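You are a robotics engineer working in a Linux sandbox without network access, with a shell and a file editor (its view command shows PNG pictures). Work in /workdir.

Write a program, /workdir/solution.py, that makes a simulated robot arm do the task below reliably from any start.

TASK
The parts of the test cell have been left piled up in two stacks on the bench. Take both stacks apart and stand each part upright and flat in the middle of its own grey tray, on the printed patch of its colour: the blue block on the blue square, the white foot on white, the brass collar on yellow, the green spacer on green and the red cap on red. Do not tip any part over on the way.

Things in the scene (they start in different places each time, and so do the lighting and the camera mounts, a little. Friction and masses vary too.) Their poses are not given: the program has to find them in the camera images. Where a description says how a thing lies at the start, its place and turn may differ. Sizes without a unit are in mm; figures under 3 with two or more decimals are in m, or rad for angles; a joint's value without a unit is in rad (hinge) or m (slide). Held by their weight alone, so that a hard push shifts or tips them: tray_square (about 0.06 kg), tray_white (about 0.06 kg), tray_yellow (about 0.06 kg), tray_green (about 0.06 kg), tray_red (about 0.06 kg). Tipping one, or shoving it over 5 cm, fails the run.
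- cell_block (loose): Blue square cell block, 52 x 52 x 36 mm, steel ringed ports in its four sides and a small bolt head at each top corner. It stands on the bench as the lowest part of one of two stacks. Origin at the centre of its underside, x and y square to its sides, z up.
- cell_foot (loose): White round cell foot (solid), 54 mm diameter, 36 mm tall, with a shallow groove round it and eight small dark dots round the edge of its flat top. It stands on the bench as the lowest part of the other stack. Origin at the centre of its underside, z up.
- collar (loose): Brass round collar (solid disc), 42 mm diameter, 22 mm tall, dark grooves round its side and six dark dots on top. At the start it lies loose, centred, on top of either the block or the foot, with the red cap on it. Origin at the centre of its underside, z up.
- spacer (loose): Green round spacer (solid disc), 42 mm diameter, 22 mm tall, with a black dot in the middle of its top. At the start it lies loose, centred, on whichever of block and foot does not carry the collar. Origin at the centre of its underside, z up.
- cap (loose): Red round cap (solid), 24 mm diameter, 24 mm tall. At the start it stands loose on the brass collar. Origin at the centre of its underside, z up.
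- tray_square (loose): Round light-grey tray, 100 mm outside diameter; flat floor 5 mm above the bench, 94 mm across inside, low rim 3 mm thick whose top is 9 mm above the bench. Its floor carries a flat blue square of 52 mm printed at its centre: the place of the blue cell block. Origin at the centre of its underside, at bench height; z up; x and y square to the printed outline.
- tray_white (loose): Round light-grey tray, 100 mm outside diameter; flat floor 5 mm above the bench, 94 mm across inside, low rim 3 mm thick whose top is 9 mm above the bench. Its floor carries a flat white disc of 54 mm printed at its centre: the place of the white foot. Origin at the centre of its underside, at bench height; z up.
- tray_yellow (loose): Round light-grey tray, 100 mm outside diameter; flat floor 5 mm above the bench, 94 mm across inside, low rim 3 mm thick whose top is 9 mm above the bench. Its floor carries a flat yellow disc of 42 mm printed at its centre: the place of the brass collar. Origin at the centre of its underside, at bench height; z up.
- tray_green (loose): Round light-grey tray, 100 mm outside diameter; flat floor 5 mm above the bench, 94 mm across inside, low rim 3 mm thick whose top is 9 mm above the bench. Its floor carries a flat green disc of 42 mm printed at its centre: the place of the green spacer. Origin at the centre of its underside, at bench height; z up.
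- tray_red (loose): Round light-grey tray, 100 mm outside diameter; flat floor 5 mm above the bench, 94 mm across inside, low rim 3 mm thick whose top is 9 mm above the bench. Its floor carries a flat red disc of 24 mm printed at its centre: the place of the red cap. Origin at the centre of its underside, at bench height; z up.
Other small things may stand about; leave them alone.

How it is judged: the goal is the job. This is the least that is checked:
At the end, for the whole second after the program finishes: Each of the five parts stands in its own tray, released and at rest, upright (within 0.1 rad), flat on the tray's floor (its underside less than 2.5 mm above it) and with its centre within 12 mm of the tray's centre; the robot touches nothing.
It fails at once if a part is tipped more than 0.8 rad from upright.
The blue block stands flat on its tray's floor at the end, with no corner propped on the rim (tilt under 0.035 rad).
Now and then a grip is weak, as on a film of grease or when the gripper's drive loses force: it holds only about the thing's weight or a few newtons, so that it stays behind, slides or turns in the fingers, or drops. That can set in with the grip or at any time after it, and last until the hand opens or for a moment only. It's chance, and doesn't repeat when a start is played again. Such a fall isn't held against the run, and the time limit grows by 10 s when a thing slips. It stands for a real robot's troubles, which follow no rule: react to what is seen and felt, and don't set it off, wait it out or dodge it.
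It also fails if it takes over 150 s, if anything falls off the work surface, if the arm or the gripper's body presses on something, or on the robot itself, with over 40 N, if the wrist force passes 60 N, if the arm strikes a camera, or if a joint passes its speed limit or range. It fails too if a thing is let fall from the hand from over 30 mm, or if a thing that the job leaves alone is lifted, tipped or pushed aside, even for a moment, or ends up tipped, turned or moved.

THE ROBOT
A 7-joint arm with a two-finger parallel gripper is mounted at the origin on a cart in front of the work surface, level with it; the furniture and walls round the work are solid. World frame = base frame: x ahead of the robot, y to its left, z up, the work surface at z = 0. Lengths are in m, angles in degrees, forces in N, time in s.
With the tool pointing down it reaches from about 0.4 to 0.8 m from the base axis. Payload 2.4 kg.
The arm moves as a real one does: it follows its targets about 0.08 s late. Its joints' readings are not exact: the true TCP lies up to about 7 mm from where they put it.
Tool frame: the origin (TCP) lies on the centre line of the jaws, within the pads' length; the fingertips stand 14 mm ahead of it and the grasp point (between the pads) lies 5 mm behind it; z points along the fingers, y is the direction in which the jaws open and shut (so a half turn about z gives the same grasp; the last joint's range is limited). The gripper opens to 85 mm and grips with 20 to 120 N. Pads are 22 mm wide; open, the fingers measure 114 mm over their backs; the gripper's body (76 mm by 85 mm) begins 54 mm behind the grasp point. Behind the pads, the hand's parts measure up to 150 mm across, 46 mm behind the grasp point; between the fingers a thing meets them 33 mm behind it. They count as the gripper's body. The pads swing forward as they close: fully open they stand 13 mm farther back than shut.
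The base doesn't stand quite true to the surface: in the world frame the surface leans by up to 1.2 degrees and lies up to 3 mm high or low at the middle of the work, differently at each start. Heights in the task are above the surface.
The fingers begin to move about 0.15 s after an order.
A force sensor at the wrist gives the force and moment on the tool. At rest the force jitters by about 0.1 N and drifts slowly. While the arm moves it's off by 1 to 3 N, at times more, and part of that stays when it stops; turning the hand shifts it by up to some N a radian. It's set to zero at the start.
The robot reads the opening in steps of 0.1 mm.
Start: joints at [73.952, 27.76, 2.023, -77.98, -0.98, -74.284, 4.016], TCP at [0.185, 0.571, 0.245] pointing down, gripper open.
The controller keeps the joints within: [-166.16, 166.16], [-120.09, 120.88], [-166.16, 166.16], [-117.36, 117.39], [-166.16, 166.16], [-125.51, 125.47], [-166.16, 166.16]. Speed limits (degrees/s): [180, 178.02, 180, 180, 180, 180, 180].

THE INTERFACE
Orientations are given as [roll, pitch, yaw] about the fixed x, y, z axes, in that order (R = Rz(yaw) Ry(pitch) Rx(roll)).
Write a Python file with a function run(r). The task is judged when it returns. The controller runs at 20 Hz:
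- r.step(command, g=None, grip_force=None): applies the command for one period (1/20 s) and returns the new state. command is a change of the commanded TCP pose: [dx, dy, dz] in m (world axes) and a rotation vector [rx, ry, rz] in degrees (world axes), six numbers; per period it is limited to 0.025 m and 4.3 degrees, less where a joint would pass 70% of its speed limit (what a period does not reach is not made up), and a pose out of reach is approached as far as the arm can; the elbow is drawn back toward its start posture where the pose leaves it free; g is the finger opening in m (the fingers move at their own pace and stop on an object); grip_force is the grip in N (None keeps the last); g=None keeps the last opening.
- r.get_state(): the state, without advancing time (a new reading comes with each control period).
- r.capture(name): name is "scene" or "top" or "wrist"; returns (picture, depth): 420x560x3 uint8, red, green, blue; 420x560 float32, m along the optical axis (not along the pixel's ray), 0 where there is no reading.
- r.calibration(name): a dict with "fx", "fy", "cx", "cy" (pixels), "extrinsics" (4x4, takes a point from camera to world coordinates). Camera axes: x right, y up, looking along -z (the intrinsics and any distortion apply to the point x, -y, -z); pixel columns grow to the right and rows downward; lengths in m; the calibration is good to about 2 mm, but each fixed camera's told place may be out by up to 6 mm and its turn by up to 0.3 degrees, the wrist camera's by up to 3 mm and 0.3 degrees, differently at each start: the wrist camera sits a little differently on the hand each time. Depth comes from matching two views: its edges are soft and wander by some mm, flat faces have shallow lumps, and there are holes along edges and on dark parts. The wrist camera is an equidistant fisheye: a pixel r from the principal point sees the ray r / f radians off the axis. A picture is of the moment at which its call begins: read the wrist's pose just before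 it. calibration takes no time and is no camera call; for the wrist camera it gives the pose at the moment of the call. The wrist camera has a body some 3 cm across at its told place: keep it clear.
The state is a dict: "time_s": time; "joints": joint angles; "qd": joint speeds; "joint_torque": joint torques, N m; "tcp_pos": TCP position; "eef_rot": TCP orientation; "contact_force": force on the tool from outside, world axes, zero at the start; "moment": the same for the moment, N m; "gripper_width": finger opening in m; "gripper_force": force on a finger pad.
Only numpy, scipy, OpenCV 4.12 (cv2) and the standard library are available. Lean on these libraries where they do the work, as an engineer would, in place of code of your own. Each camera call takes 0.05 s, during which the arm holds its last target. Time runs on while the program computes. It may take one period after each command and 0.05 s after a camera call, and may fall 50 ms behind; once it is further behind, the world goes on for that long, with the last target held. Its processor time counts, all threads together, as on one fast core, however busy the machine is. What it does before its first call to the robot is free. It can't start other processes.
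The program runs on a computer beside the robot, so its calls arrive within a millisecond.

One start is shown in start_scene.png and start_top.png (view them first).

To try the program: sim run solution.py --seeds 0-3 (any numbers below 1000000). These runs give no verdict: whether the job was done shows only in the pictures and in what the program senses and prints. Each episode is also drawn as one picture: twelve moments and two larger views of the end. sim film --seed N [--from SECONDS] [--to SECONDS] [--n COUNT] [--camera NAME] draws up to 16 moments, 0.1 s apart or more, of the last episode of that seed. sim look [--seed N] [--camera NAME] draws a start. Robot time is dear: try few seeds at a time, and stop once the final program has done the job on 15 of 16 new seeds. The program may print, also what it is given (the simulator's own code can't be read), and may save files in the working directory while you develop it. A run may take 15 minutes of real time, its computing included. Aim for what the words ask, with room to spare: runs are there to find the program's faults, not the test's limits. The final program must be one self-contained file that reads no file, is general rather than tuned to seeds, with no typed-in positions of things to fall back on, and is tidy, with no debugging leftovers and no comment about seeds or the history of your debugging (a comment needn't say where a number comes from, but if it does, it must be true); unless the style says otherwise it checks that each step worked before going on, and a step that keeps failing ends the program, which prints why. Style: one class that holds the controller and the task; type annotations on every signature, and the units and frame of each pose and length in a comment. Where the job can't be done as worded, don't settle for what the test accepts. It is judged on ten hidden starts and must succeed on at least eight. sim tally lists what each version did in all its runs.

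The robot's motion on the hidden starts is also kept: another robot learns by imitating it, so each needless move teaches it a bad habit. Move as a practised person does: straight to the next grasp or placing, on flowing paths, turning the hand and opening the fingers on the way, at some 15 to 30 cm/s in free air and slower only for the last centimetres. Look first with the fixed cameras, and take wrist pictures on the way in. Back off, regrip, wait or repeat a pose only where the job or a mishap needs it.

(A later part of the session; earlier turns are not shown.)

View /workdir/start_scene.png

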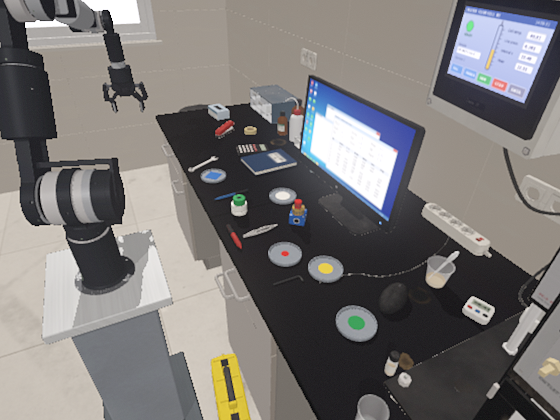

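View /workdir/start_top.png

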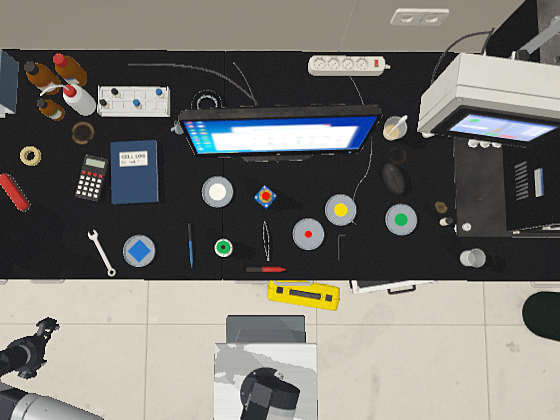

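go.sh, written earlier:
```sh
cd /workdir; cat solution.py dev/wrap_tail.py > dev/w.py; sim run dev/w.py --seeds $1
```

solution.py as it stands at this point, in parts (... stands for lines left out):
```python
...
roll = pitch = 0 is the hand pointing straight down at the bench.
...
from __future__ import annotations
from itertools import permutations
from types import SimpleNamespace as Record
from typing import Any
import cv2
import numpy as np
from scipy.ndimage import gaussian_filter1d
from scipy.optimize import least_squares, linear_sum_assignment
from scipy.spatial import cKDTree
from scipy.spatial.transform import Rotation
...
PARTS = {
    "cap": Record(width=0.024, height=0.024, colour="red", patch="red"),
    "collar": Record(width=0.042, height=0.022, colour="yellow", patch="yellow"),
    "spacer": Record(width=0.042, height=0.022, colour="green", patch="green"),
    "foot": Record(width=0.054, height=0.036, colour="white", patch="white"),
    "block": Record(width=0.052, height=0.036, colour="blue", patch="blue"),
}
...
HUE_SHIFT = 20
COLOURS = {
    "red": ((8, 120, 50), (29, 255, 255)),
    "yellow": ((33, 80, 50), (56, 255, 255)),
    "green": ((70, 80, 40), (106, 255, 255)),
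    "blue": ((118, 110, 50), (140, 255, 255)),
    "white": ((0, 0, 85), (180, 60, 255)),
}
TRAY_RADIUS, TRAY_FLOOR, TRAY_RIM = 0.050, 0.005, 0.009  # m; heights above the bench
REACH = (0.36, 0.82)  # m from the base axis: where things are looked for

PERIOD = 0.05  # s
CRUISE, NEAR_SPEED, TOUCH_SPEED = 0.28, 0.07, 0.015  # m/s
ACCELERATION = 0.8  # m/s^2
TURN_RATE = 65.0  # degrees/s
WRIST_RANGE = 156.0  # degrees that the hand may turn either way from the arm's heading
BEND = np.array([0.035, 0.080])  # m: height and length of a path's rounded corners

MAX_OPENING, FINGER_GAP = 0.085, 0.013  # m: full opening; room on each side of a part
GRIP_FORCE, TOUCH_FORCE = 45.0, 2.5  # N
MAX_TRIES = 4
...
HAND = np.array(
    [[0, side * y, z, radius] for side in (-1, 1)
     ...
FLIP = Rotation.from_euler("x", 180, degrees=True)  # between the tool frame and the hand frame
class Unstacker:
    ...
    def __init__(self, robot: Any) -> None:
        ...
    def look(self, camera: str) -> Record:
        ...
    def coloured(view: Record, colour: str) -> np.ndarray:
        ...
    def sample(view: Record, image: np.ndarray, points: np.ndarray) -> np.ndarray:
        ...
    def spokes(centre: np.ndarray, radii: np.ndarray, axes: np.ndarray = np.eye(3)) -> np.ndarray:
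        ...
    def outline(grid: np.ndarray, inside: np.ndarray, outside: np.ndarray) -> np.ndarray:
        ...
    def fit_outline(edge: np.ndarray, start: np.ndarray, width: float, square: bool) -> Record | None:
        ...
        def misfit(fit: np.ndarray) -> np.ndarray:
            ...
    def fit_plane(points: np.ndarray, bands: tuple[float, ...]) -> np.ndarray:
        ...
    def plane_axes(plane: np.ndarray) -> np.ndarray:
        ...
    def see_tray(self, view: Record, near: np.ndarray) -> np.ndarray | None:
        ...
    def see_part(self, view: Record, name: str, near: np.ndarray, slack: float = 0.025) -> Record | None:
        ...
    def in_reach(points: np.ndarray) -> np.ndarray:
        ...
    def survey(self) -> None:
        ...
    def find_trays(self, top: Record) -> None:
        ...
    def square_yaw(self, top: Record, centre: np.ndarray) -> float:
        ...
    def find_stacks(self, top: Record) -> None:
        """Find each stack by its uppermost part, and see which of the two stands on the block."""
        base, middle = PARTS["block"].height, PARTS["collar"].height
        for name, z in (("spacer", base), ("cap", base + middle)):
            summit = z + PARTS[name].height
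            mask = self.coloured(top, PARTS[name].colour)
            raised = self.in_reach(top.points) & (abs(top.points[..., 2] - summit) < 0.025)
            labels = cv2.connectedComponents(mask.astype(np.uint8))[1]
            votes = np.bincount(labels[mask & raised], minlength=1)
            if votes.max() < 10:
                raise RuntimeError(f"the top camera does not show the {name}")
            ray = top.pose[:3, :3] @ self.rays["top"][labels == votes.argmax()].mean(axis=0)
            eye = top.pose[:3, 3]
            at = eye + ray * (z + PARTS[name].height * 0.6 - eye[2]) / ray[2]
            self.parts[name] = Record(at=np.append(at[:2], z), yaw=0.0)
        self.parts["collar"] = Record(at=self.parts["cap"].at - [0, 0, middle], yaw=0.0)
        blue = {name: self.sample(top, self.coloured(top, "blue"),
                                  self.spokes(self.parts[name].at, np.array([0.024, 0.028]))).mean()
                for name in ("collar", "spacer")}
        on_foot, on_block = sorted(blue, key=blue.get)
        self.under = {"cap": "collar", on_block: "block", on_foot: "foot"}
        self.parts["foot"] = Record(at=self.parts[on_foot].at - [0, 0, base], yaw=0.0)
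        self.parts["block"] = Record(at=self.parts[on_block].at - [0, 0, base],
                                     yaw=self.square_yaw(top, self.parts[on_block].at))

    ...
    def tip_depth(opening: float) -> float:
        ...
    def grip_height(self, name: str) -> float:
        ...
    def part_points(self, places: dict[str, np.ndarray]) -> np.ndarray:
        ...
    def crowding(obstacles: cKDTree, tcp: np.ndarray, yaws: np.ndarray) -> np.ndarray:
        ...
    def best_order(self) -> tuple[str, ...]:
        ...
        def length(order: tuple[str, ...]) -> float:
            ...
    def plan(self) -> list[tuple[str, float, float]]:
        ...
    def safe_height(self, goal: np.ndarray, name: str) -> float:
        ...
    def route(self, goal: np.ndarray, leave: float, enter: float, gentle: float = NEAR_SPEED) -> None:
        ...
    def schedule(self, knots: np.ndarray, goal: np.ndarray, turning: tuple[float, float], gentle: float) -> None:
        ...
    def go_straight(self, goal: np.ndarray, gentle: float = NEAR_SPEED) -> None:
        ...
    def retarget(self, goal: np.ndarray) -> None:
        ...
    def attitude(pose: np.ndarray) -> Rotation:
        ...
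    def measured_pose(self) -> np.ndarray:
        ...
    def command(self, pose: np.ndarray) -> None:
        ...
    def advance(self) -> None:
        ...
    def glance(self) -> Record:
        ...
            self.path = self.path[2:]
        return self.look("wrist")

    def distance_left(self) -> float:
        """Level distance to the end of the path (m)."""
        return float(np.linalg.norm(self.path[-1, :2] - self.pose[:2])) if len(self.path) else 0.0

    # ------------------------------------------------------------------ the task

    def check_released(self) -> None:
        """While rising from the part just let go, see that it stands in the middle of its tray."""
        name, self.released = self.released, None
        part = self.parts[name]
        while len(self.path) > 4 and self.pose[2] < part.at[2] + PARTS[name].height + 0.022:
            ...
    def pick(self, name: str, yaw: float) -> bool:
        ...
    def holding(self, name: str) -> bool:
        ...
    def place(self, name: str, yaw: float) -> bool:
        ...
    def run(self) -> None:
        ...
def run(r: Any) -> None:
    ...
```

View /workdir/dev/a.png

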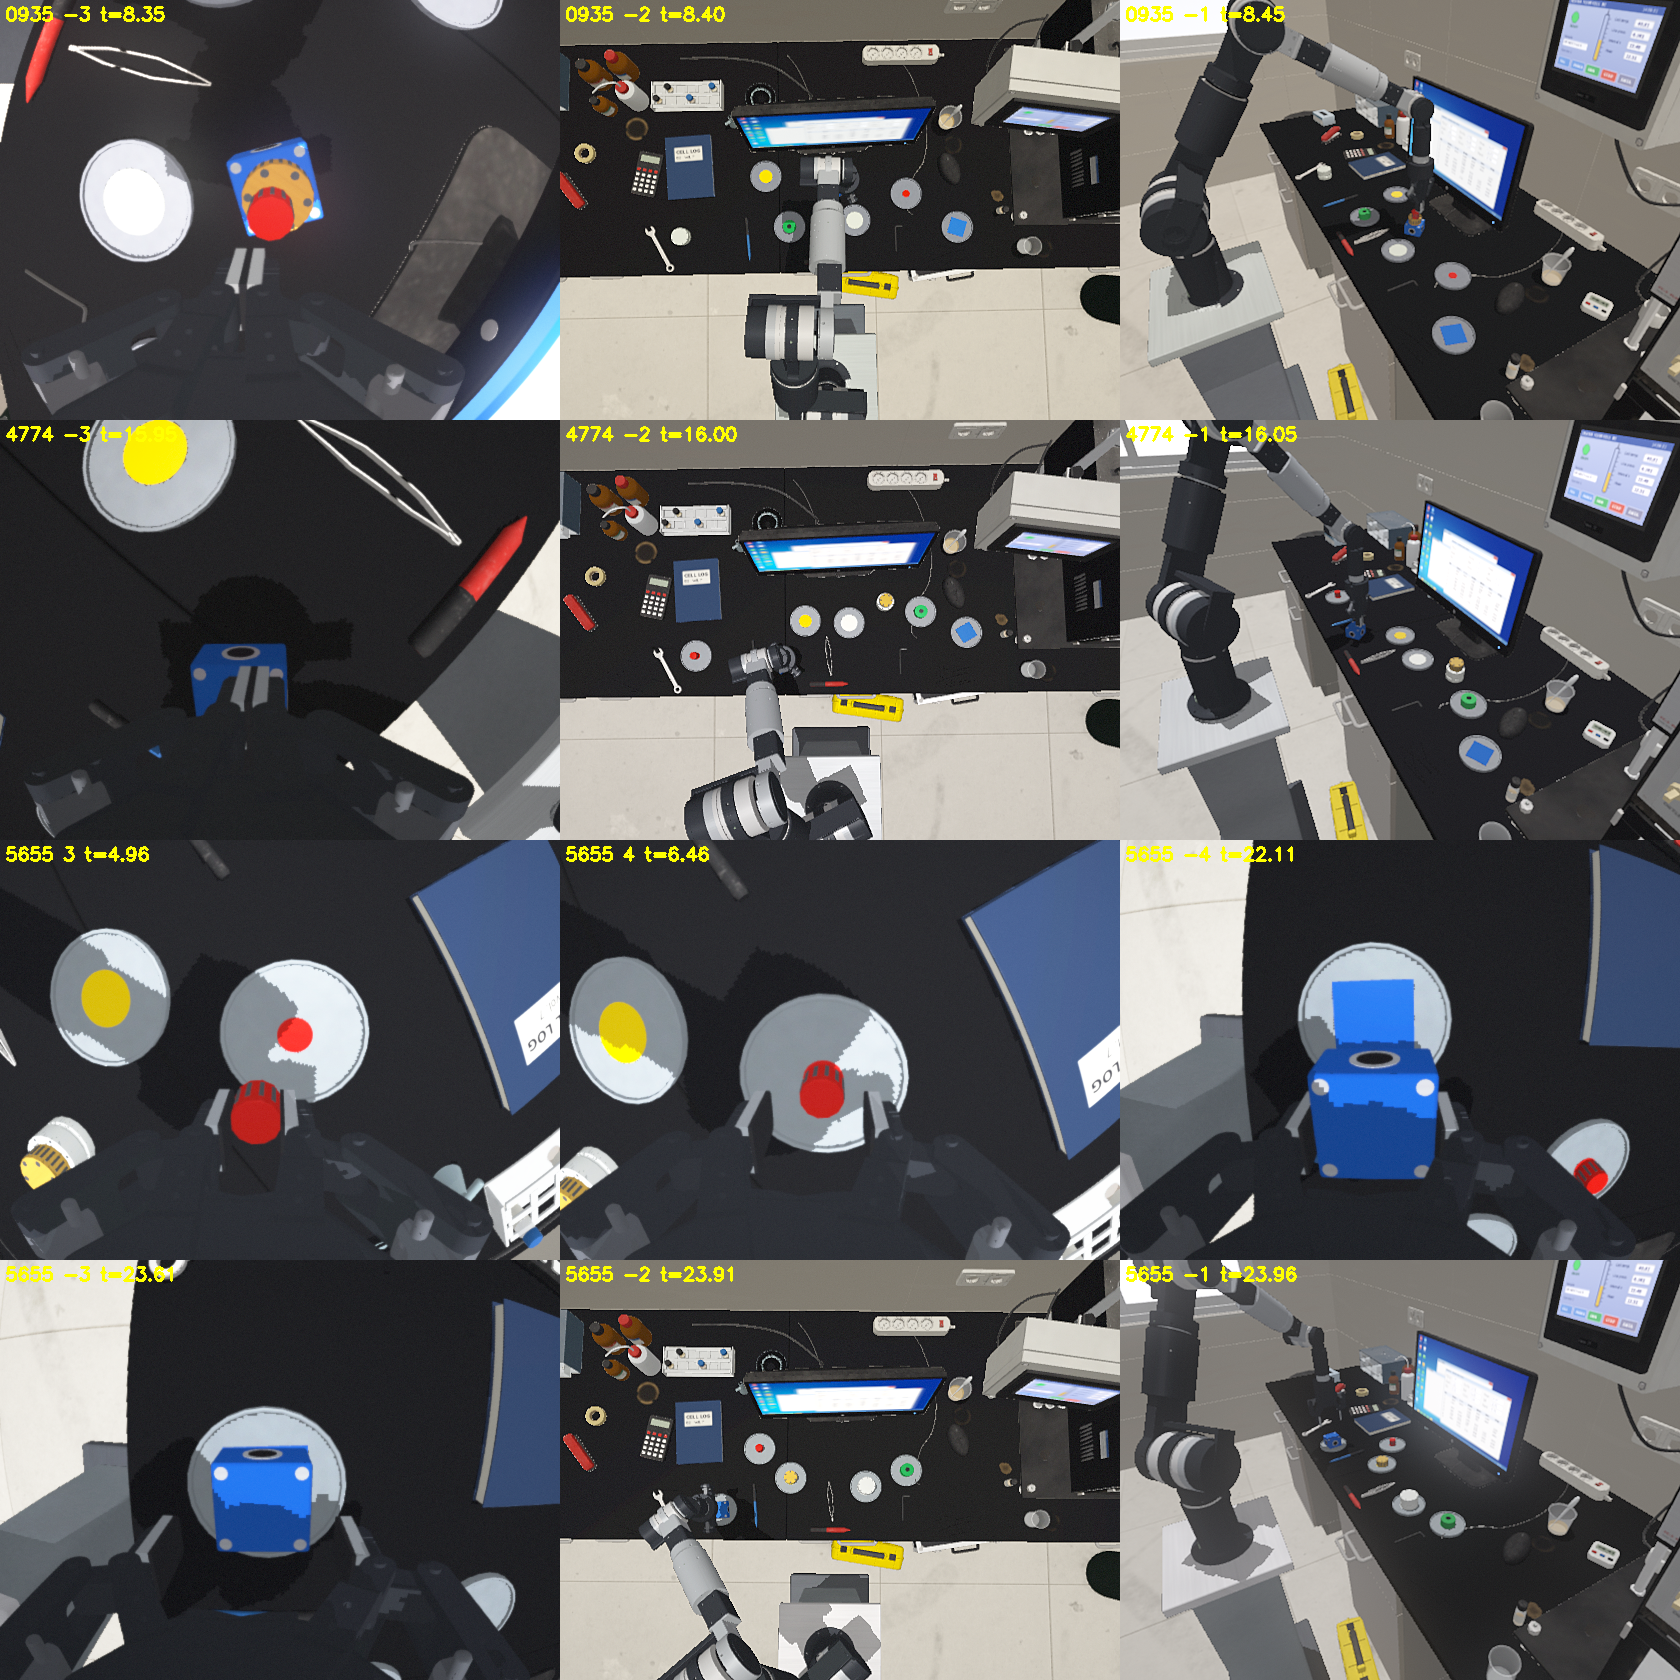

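```bash
cd /workdir; python3 - <<'E'
s=open('solution.py').read()
i=s.index('    # ------------------------------------------------------------------ the task')
s=s[:i]+'''    def brake(self) -> None:
        """Come smoothly to rest along the path."""
        if len(self.path):
            step = self.path[0] - self.pose
            for share in (0.7, 0.4, 0.15):
                self.command(self.pose + share * step)
        self.path = self.path[:0]

    def finish_path(self) -> None:
        """Follow the path to its end."""
        while len(self.path):
            self.advance()

    def open_fingers(self, name: str) -> None:
        """Let go of a part, and wait until the fingers are clear of it."""
        self.opening = min(PARTS[name].width + 2 * FINGER_GAP, MAX_OPENING)
        for _ in range(20):
            self.advance()
            if self.state["gripper_width"] > PARTS[name].width + 0.003:
                return
        raise RuntimeError("the fingers do not open")

    # ------------------------------------------------------------------ the task

    def correct(self, thing: Record, at: np.ndarray) -> None:
        """Put a thing where the wrist camera sees it (m, bench frame).

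        On its first sighting the change is the fixed camera's error, which all unsighted things share.
        """
        if not thing.sighted:
            shift = at - thing.at
            self.clutter = self.clutter + shift
            for other in (*self.parts.values(), *self.trays.values()):
                if not other.sighted:
                    other.at = other.at + shift
        thing.at, thing.sighted = at, True

    def check_released(self) -> bool:
        """While rising from the part just let go, see that it stands in the middle of its tray."""
        name, self.released = self.released, None
        part, tray = self.parts[name], self.trays[name]
        while len(self.path) > 4 and self.pose[2] < part.at[2] + PARTS[name].height + 0.030:
            self.advance()
        view = self.glance()
        seen, floor = self.see_part(view, name, part.at), self.see_tray(view, tray.at)
        if floor is not None:
            tray.at = floor
        print(name, "check", seen and ((seen.at - tray.at).round(4), round(seen.tilt, 1), round((seen.yaw - self.trays[name].yaw + 45) % 90 - 45, 1)), floor is not None)
        if seen is not None and self.stands_in_tray(name, seen):
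            return True
        self.brake()
        self.find_again(name)
        return False

    def stands_in_tray(self, name: str, seen: Record) -> bool:
        """Whether a part as seen stands flat in the middle of its tray."""
        off = seen.at - self.trays[name].at
        return bool(np.hypot(*off[:2]) < 0.006 and abs(off[2]) < 0.002 and seen.tilt < 3)

    def spot(self, view: Record, name: str) -> list[np.ndarray]:
        """Undersides (m, bench frame) of whatever in a view might be a part, likeliest first."""
        size, height = PARTS[name], view.points[..., 2]
        mask = (self.coloured(view, size.colour) & self.in_reach(view.points)
                & (height > 0.6 * size.height) & (height < 0.095))
        _, labels, stats, _ = cv2.connectedComponentsWithStats(mask.astype(np.uint8))
        found = []
        for label in np.flatnonzero(stats[1:, cv2.CC_STAT_AREA] > 20) + 1:
            points = view.points[labels == label]
            if size.width / 2 < np.ptp(points[:, :2], axis=0).max() < 2 * size.width:
                top = np.percentile(points[:, 2], 80)
                found.append(np.append(np.median(points[:, :2], axis=0), top - size.height))
        return sorted(found, key=lambda at: np.linalg.norm(at[:2] - self.parts[name].at[:2]))

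    def find_again(self, name: str) -> None:
        """Look for a part that is not where it should be, and put it back on the list of work."""
        part = self.parts[name]
        self.todo.add(name)
        self.opening = MAX_OPENING
        for rise in (0.06, 0.14, 0.10, 0.10):
            goal = np.array([*part.at + [0, 0, PARTS[name].height + rise], 0, 0, self.pose[5]])
            goal[2] = max(goal[2], self.safe_height(goal, name) + 0.035)
            self.go_straight(goal, CRUISE)
            self.finish_path()
            view = self.look("wrist")
            for near in self.spot(view, name):
                seen = self.see_part(view, name, near, 0.01)
                print(name, "spot", near.round(3), seen)
                if seen is not None and seen.tilt < 25:
                    part.at, part.yaw = seen.at, seen.yaw
                    if self.trays[name].sighted and self.stands_in_tray(name, seen):
                        self.todo.remove(name)
                    return
        raise RuntimeError(f"the {name} cannot be found standing anywhere")

    def aim(self, name: str, goal: np.ndarray) -> bool:
        """Look at a part on the way in and bend the path to it; `goal` is the grasp pose."""
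        seen = self.see_part(self.glance(), name, self.parts[name].at)
        if seen is None or seen.tilt > 25:
            return False
        print(name, "seen", (seen.at - self.parts[name].at).round(4), round(seen.tilt, 1), round((seen.yaw - goal[5] + 45) % 90 - 45, 1))
        self.correct(self.parts[name], seen.at)
        if name in self.under:
            self.correct(self.parts[self.under[name]], seen.at - [0, 0, PARTS[self.under[name]].height])
        goal[:3] = seen.at + [0, 0, self.grip_height(name)]
        if name == "block":
            goal[5] += (seen.yaw - goal[5] + 45) % 90 - 45
        self.retarget(goal)
        return True

    def pick(self, name: str, yaw: float) -> bool:
        """Go to a part and close on it with the hand at about `yaw` (degrees, bench frame)."""
        part, size = self.parts[name], PARTS[name]
        goal = np.array([*part.at + [0, 0, self.grip_height(name)], 0, 0, yaw])
        over = self.safe_height(goal, name) + self.tip_depth(0.03)
        leave = max(over, self.pose[2] + 0.025) if self.released else over
        self.route(goal, leave, max(over, part.at[2] + size.height + 0.028))
        if self.released and not self.check_released():
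            return False
        self.opening = min(size.width + 2 * FINGER_GAP, MAX_OPENING)
        first_sight = not any(thing.sighted for thing in self.parts.values())
        for distance in (0.10, 0.022) if first_sight else (0.022,):
            while len(self.path) > 4 and self.distance_left() > distance:
                self.advance()
            aimed = self.aim(name, goal)
        if not aimed:
            self.brake()
            self.find_again(name)
            return False
        while len(self.path) > 2:
            self.advance()
        self.opening = 0.0
        for _ in range(30):
            width = self.state["gripper_width"]
            self.advance()
            if self.state["gripper_force"] > 1 and width - self.state["gripper_width"] < 0.0004:
                break
        print(name, "grip", round(self.state["gripper_width"], 4), round(self.state["gripper_force"]), self.state["time_s"])
        if abs(self.state["gripper_width"] - size.width) < 0.005:
            return True
        self.open_fingers(name)
        self.find_again(name)
        return False

    def holding(self, name: str) -> bool:
        """Whether the fingers still stand as far apart as the part is wide."""
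        return self.state["gripper_width"] > PARTS[name].width - 0.004

    def lost(self, name: str) -> None:
        part = self.parts[name]
        below = self.measured_pose()[:2]
        print(name, "LOST", self.state["time_s"], self.measured_pose().round(3), part.at.round(3))
        if np.linalg.norm(below - part.at[:2]) > 0.03:
            part.at = np.append(below, 0.0)
        self.opening = MAX_OPENING
        self.brake()
        self.find_again(name)

    def place(self, name: str, yaw: float) -> None:
        """Carry the gripped part to its tray and set it down with the hand at `yaw` (degrees)."""
        tray, hang = self.trays[name], self.grip_height(name)
        goal = np.array([*tray.at + [0, 0, hang], 0, 0, yaw])
        over = self.safe_height(goal, name) + hang
        self.route(goal, max(over, self.pose[2] + 0.005), max(over, goal[2] + 0.022))
        while len(self.path) > 4 and self.distance_left() > 0.022:
            self.advance()
            if not self.holding(name):
                return self.lost(name)
        view = self.glance()
        hand = self.attitude(view.hand)
        held = self.see_part(view, name, view.hand[:3] - [0, 0, hang], 0.008)
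        floor = self.see_tray(view, tray.at)
        if held is None or floor is None:
            raise RuntimeError(f"held {held} floor {floor}")
        offset = hand.inv().apply(held.at - view.hand[:3])
        print(name, "held", (offset + [0, 0, hang]).round(4), round(held.tilt, 1), "tray", (floor - tray.at).round(4))
        self.correct(tray, floor)
        goal[:3] = floor - self.attitude(goal).apply(offset) + [0, 0, 0.001]
        self.retarget(goal)
        loads = []
        while len(self.path) > 1:
            self.advance()
            loads.append(self.state["contact_force"][2])
            if not self.holding(name):
                return self.lost(name)
        free = np.median(loads[-6:])
        self.path = self.path[:0]
        while self.state["contact_force"][2] < free + TOUCH_FORCE and self.pose[2] > goal[2] - 0.005:
            self.command(self.pose - [0, 0, TOUCH_SPEED * PERIOD, 0, 0, 0])
        print(name, "touch", round(self.pose[2] - goal[2] + 0.001, 4), round(self.state["contact_force"][2] - free, 1))
        self.open_fingers(name)
        self.parts[name].at, self.released = floor.copy(), name
        self.todo.remove(name)

    def run(self) -> None:
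        """Do the job."""
        self.survey()
        tries = dict.fromkeys(PARTS, 0)
        while self.todo:
            name, pick_yaw, place_yaw = self.plan()[0]
            tries[name] += 1
            if tries[name] > MAX_TRIES:
                raise RuntimeError(f"the {name} is not in its tray after {MAX_TRIES} tries")
            if self.pick(name, pick_yaw):
                self.place(name, place_yaw)
            if self.released and not self.todo:
                self.go_straight(self.pose + [0, 0, 0.08, 0, 0, 0], CRUISE)
                self.check_released()
                self.finish_path()
        print("All five parts stand in their trays.")


def run(r: Any) -> None:
    """Entry point."""
    try:
        Unstacker(r).run()
    except RuntimeError as error:
        print(f"Stopped: {error}")
'''
s=s.replace("yaw=0.0)","yaw=0.0, sighted=False)").replace("yaw=self.square_yaw(top, self.parts[on_block].at))","yaw=self.square_yaw(top, self.parts[on_block].at), sighted=False)")
s=s.replace("0.28, 0.07, 0.015","0.28, 0.07, 0.010").replace("45.0, 2.5","35.0, 2.5")
open('solution.py','w').write(s)
E
cat >> dev/wrap_tail.py <<'E'
    ev=[];prev=False
    for i,(c,g,s) in enumerate(L.log):
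        w=g==0 and i>0 and s['gripper_force']<25 and L.log[i-1][2]['gripper_force']>=25
        if w:
            print('WEAK t=%.2f z=%.3f v=%.2f'%(s['time_s'],s['tcp_pos'][2],np.linalg.norm(c[:3])*20),[(round(x[2]['gripper_force'],1),round(x[2]['gripper_width']*1e3,1)) for x in L.log[i-1:i+14]])
E
bash dev/go.sh 4-11 | grep -v -E "drawn|peaks_|touch| grip "
```

```text
seed 4: ran (32.68 s, 0.13 s of it while the program computed)
  peaks (forces smoothed over 0.04 s; joint_speed as a share of its limit): {'wrist_N': 18.42, 'joint_speed': 0.37}
  printed:
    spacer seen [ 0.0116  0.0044 -0.0037] 0.2 -16.3
    spacer held [-0.0008 -0.0005 -0.0009] 0.2 tray [-0.0131 -0.0016 -0.0005]
    spacer check (array([0.    , 0.0015, 0.0002]), np.float64(0.5), np.float64(-29.9)) True
    cap seen [0.0102 0.002  0.0003] 0.3 6.0
    cap held [-0.0006 -0.0003 -0.0004] 0.2 tray [-0.006  -0.0026  0.0004]
    cap check (array([0.0001, 0.0002, 0.0001]), np.float64(0.6), np.float64(0.0)) True
    collar seen [0.0013 0.0018 0.0001] 0.3 -19.8
    collar held [-0.0007 -0.0003 -0.0008] 0.2 tray [-0.0063 -0.0023 -0.0003]
    collar check (array([0.0003, 0.0008, 0.0002]), np.float64(0.5), np.float64(0.0)) True
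    block seen [0.0008 0.0002 0.0001] 0.4 2.1
    block held [-0.0003 -0.0008 -0.0013] 0.2 tray [0.005  0.0009 0.0001]
    block check (array([-0.0008,  0.0014,  0.    ]), np.float64(0.3), np.float64(0.1)) True
    foot seen [-0.0001  0.0004  0.0004] 0.2 32.7
    foot held [-0.0005 -0.0007 -0.0014] 0.3 tray [-0.0066  0.0002 -0.0004]
    foot check (array([-0.0004,  0.0006,  0.0001]), np.float64(0.4), np.float64(33.5)) True
    All five parts stand in their trays.
    log 5523
seed 5: ran (27.57 s, 0.07 s of it while the program computed)
  peaks (forces smoothed over 0.04 s; joint_speed as a share of its limit): {'wrist_N': 17.63, 'joint_speed': 0.26}
  printed:
    spacer seen [-0.0036  0.0071 -0.0023] 1.4 40.9
    spacer seen [0.0025 0.0002 0.0003] 0.1 -24.0
    spacer held [-0.0002 -0.0011 -0.0043] 0.2 tray [ 0.0103 -0.0015  0.0004]
    spacer check (array([0.0009, 0.0009, 0.0002]), np.float64(0.3), np.float64(-16.3)) True
    cap seen [-0.0025  0.002   0.0007] 0.4 18.0
    cap held [ 0.0001 -0.001  -0.001 ] 0.1 tray [-0.0023 -0.0016 -0.0002]
    cap check (array([-0.0004,  0.0011,  0.0002]), np.float64(0.3), np.float64(40.0)) True
    collar seen [-0.0002 -0.0011 -0.0002] 0.2 23.6
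    collar held [-0.0007 -0.001  -0.0011] 0.3 tray [-0.0049  0.0015 -0.0002]
    collar check (array([-0.0001,  0.0008,  0.0003]), np.float64(0.3), np.float64(20.1)) True
    block seen [-0.003   0.0012  0.0005] 0.4 3.3
    block held [-0.0001 -0.0015 -0.0012] 0.3 tray [-0.0007 -0.002   0.    ]
    block check (array([-0.0006,  0.0011,  0.0002]), np.float64(0.2), np.float64(-0.2)) True
    foot seen [ 0.0015 -0.0008 -0.0002] 0.3 28.0
    foot held [-0.0011 -0.0012 -0.0003] 0.3 tray [-0.003  -0.0009 -0.0005]
    foot check (array([-0.0002,  0.0015,  0.0002]), np.float64(0.3), np.float64(-1.1)) True
    All five parts stand in their trays.
    log 2089
    WEAK t=3.47 z=0.056 v=0.10 [(35.3, 40.7), (13.3, 41.5), (0.0, 41.7), (39.3, 40.2), (39.3, 40.2), (39.4, 40.2), (39.4, 40.2), (39.4, 40.2), (39.4, 40.2), (39.4, 40.2), (39.4, 40.2), (39.4, 40.2), (39.4, 40.2), (39.4, 40.2), (39.4, 40.2)]
seed 6: ran (26.58 s, 0.13 s of it while the program computed)
  peaks (forces smoothed over 0.04 s; joint_speed as a share of its limit): {'wrist_N': 21.81, 'joint_speed': 0.34}
  printed:
    spacer seen [-0.0014  0.0075 -0.0058] 0.4 39.3
    spacer held [-0.0009 -0.0011 -0.0008] 0.1 tray [ 0.0018 -0.0012 -0.0007]
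    spacer check (array([0.0009, 0.001 , 0.0002]), np.float64(0.3), np.float64(-31.1)) True
    block seen [ 0.0007 -0.0007  0.0002] 0.5 0.7
    block held [ 0.0001 -0.0017 -0.0011] 0.1 tray [ 0.0008  0.0024 -0.0008]
    block check (array([-0.0002,  0.0016,  0.    ]), np.float64(0.4), np.float64(0.3)) True
    cap seen [-0.0028  0.0007  0.0009] 0.1 2.0
    cap held [-0.0004 -0.001  -0.0004] 0.4 tray [ 0.0016 -0.0007 -0.0006]
    cap check (array([0.0002, 0.0004, 0.0001]), np.float64(0.2), np.float64(12.7)) True
    collar seen [-0.0024  0.0002  0.    ] 0.3 12.5
    collar held [-0.0001 -0.0014 -0.0008] 0.2 tray [ 0.003  -0.0009  0.    ]
    collar check (array([-0.0002, -0.0003,  0.0002]), np.float64(0.3), np.float64(0.2)) True
    foot seen [ 0.0004 -0.0012 -0.0003] 0.4 26.6
    foot held [ 0.0004 -0.0012 -0.001 ] 0.3 tray [ 0.0035 -0.0018 -0.0011]
    foot check (array([0.0006, 0.0011, 0.0001]), np.float64(0.4), np.float64(27.2)) True
    All five parts stand in their trays.
    log 2106
seed 7: ran (33.03 s, 0.13 s of it while the program computed)
  peaks (forces smoothed over 0.04 s; joint_speed as a share of its limit): {'wrist_N': 16.22, 'joint_speed': 0.27}
  printed:
    spacer seen [-0.0085  0.0033 -0.003 ] 1.3 -30.3
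    spacer seen [0.002  0.0007 0.0002] 0.4 6.1
    spacer LOST 3.1583 [ 5.2400e-01  3.3100e-01  7.0000e-02  1.0400e-01 -6.0000e-03  8.4345e+01] [0.524 0.337 0.033]
    spacer spot [0.525 0.339 0.034] namespace(at=array([0.52361335, 0.3355189 , 0.0334037 ]), up=array([0.00743356, 0.00270296, 0.99996872]), yaw=np.float64(360.21160230269004), tilt=np.float64(0.45319878340078834))
    spacer seen [ 0.0002  0.0001 -0.0001] 0.6 -15.8
    spacer held [ 0.0002  0.0007 -0.001 ] 0.3 tray [ 0.0059  0.0009 -0.    ]
    spacer check (array([0.002 , 0.0018, 0.0002]), np.float64(0.4), np.float64(-17.1)) True
    cap seen [ 0.0021 -0.0003  0.0016] 0.3 2.0
    cap held [ 0.0002  0.0008 -0.0007] 0.1 tray [-0.0042 -0.0004 -0.002 ]
    cap check (array([0.0005, 0.0007, 0.0002]), np.float64(0.5), np.float64(-10.0)) True
    foot seen [0.0002 0.001  0.0003] 0.5 -33.2
    foot held [ 0.0005  0.0006 -0.0014] 0.3 tray [0.0006 0.0005 0.0004]
    foot check (array([0.0002, 0.0015, 0.0001]), np.float64(0.3), np.float64(10.0)) True
    collar seen [ 0.0022  0.0014 -0.0001] 0.3 -27.9
    collar held [-0.0006  0.0003 -0.0002] 0.2 tray [-0.0069 -0.0022 -0.0009]
    collar check (array([-0.0003,  0.0004,  0.0003]), np.float64(0.4), np.float64(0.1)) True
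    block seen [0.0003 0.0018 0.    ] 0.2 4.0
    block held [-0.0002  0.0003 -0.0006] 0.2 tray [0.0013 0.0008 0.0004]
    block check (array([0.0007, 0.0007, 0.0002]), np.float64(0.3), np.float64(-0.6)) True
    All five parts stand in their trays.
    log 1503
    WEAK t=3.01 z=0.062 v=0.10 [(34.7, 40.6), (6.3, 41.4), (4.2, 41.4), (4.7, 41.3), (0.0, 37.6), (0.0, 29.6), (0.0, 21.7), (0.0, 13.6), (0.0, 19.6), (0.0, 26.9), (0.0, 34.4), (0.0, 41.9), (0.0, 49.3), (0.0, 56.7), (0.0, 64.0)]
seed 8: ran (28.5 s, 0.05 s of it while the program computed)
  peaks (forces smoothed over 0.04 s; joint_speed as a share of its limit): {'wrist_N': 18.56, 'joint_speed': 0.45}
  printed:
    cap seen [-0.0047  0.0085 -0.0012] 0.2 -2.0
    cap seen [ 0.001  -0.0008  0.0003] 0.4 38.0
    cap held [-0.      0.0007  0.0004] 0.2 tray [ 0.0035 -0.0018  0.0007]
    cap check (array([ 0.0014, -0.0004,  0.0002]), np.float64(0.4), np.float64(15.0)) True
    spacer seen [0.0002 0.0011 0.0006] 0.3 -10.2
    spacer held [ 0.0003  0.0007 -0.0006] 0.3 tray [-0.0034 -0.     -0.0013]
    spacer check (array([-0.0002,  0.0007,  0.0002]), np.float64(0.4), np.float64(-35.5)) True
    collar seen [ 0.0023  0.0035 -0.0001] 0.3 -17.9
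    collar held [ 0.0003  0.0005 -0.0001] 0.2 tray [ 0.0051 -0.0031  0.0002]
    collar check (array([ 0.0005, -0.0001,  0.0002]), np.float64(0.3), np.float64(-29.9)) True
    block seen [-0.0005 -0.0012  0.0008] 0.3 0.4
    block held [ 0.0006 -0.0003 -0.001 ] 0.0 tray [-0.0026 -0.0006  0.0011]
    block check (array([ 0.0005, -0.0012,  0.0002]), np.float64(0.3), np.float64(0.3)) True
    foot seen [0.0001 0.0012 0.0001] 0.2 -43.3
    foot held [ 0.0016  0.0006 -0.0036] 0.1 tray [ 0.0022  0.0016 -0.0006]
    foot check (array([ 0.0012, -0.0005,  0.0003]), np.float64(0.2), np.float64(30.0)) True
    All five parts stand in their trays.
    log 1438
    WEAK t=24.70 z=0.083 v=0.28 [(30.2, 52.9), (13.3, 53.5), (38.1, 52.7), (38.1, 52.7), (38.1, 52.7), (38.1, 52.7), (38.1, 52.7), (38.1, 52.7), (38.1, 52.7), (38.1, 52.7), (38.1, 52.7), (38.1, 52.7), (38.1, 52.7), (38.1, 52.7), (38.1, 52.7)]
seed 9: ran (27.72 s, 0.07 s of it while the program computed)
  peaks (forces smoothed over 0.04 s; joint_speed as a share of its limit): {'wrist_N': 14.91, 'joint_speed': 0.42}
  printed:
    spacer seen [-0.0145  0.0023 -0.0006] 1.1 -40.1
    spacer seen [0.003  0.0002 0.0005] 0.2 -31.1
    spacer held [-0.001  -0.0013 -0.0008] 0.4 tray [ 0.002  -0.0001  0.0012]
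    spacer check (array([-0.0008,  0.0025,  0.0002]), np.float64(0.3), np.float64(23.6)) True
    foot seen [-0.0016 -0.001   0.0001] 0.4 38.4
    foot held [-0.0008 -0.0015 -0.0011] 0.4 tray [ 0.0104  0.0003 -0.0007]
    foot check (array([ 0.0001,  0.0006, -0.0001]), np.float64(0.3), np.float64(-30.3)) True
    cap seen [-0.006   0.0013  0.0008] 0.2 -36.0
    cap held [-0.0003 -0.0012 -0.0011] 0.5 tray [ 0.0024 -0.001  -0.0006]
    cap check (array([ 0.0002, -0.0001,  0.0001]), np.float64(0.4), np.float64(-40.0)) True
    collar seen [-0.0019 -0.001  -0.0001] 0.4 38.5
    collar held [-0.0004 -0.0015 -0.0013] 0.3 tray [ 0.0031  0.0016 -0.0008]
    collar check (array([0.0003, 0.0004, 0.0001]), np.float64(0.4), np.float64(36.6)) True
    block seen [ 0.0003 -0.0016 -0.0001] 0.5 1.0
    block held [-0.0001 -0.002  -0.0011] 0.2 tray [ 0.004  -0.0006 -0.0003]
    block check (array([ 0.0007,  0.0012, -0.0002]), np.float64(0.4), np.float64(0.3)) True
    All five parts stand in their trays.
    log 0562
seed 10: ran (24.97 s, 0.12 s of it while the program computed)
  peaks (forces smoothed over 0.04 s; joint_speed as a share of its limit): {'wrist_N': 17.81, 'joint_speed': 0.4}
  printed:
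    cap seen [-0.0057  0.0015 -0.0044] 0.4 -18.0
    cap seen [ 0.0013 -0.0004  0.0006] 0.3 12.0
    cap held [-0.001   0.0019 -0.0006] 0.4 tray [0.0024 0.0015 0.0008]
    cap check (array([0.0009, 0.0005, 0.0001]), np.float64(0.6), np.float64(0.0)) True
    spacer seen [ 0.0023 -0.0001  0.0009] 0.2 12.5
    spacer held [-0.0011  0.0014 -0.0003] 0.1 tray [ 0.0015 -0.0025  0.0004]
    spacer check (array([0.0017, 0.0012, 0.0002]), np.float64(0.2), np.float64(40.5)) True
    block seen [-0.0002  0.0008  0.0004] 0.3 -1.2
    block held [ 0.0005  0.0013 -0.0011] 0.3 tray [-0.0062  0.001  -0.0013]
    block check (array([-0.0001,  0.001 ,  0.0002]), np.float64(0.3), np.float64(-0.4)) True
    collar seen [ 0.0024 -0.0001  0.0004] 0.2 10.0
    collar held [-0.0006  0.0013 -0.0013] 0.2 tray [-0.0062 -0.0025 -0.0018]
    collar check (array([-0.0001,  0.0008,  0.0002]), np.float64(0.3), np.float64(30.0)) True
    foot seen [ 0.0002 -0.0005 -0.0002] 0.2 4.3
    foot held [-0.0007  0.0013 -0.0013] 0.1 tray [0.007  0.0008 0.0022]
    foot check (array([0.0009, 0.0017, 0.0002]), np.float64(0.2), np.float64(0.5)) True
    All five parts stand in their trays.
    log 5914
seed 11: ran (25.45 s, 0.05 s of it while the program computed)
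  peaks (forces smoothed over 0.04 s; joint_speed as a share of its limit): {'wrist_N': 35.58, 'joint_speed': 0.47}
  printed:
    cap seen [ 0.004   0.0023 -0.0014] 1.5 30.4
    cap seen [0.0025 0.0004 0.0002] 0.3 -10.0
    cap held [-0.0008 -0.001  -0.0009] 0.2 tray [ 0.0041 -0.0005  0.0004]
    cap check (array([ 0.0002, -0.0004,  0.0001]), np.float64(0.5), np.float64(-20.0)) True
    collar seen [-0.0014  0.0001  0.0002] 0.2 -9.7
    collar held [ 0.0001 -0.0013 -0.0011] 0.2 tray [ 0.0055  0.0018 -0.0006]
    collar check (array([0.0015, 0.001 , 0.0002]), np.float64(0.3), np.float64(-29.9)) True
    block seen [-0.0007 -0.0016 -0.0001] 0.2 0.2
    block held [-0.0001 -0.0014 -0.0011] 0.2 tray [-0.0015  0.0001 -0.0003]
    block check (array([0.002 , 0.0043, 0.    ]), np.float64(0.2), np.float64(0.5)) True
    spacer seen [0.0037 0.0025 0.0005] 0.2 15.2
    spacer held [-0.0007 -0.0013 -0.0008] 0.4 tray [-0.0005  0.0011  0.0001]
    spacer check (array([0.0013, 0.0055, 0.0002]), np.float64(0.3), np.float64(18.9)) True
    foot seen [-0.0003  0.0011 -0.0001] 0.3 -7.3
    foot held [-0.0006 -0.001  -0.001 ] 0.4 tray [ 0.0029 -0.0005  0.    ]
    foot check (array([0.0029, 0.005 , 0.0001]), np.float64(0.3), np.float64(34.6)) True
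    All five parts stand in their trays.
    log 0211
8 run
```

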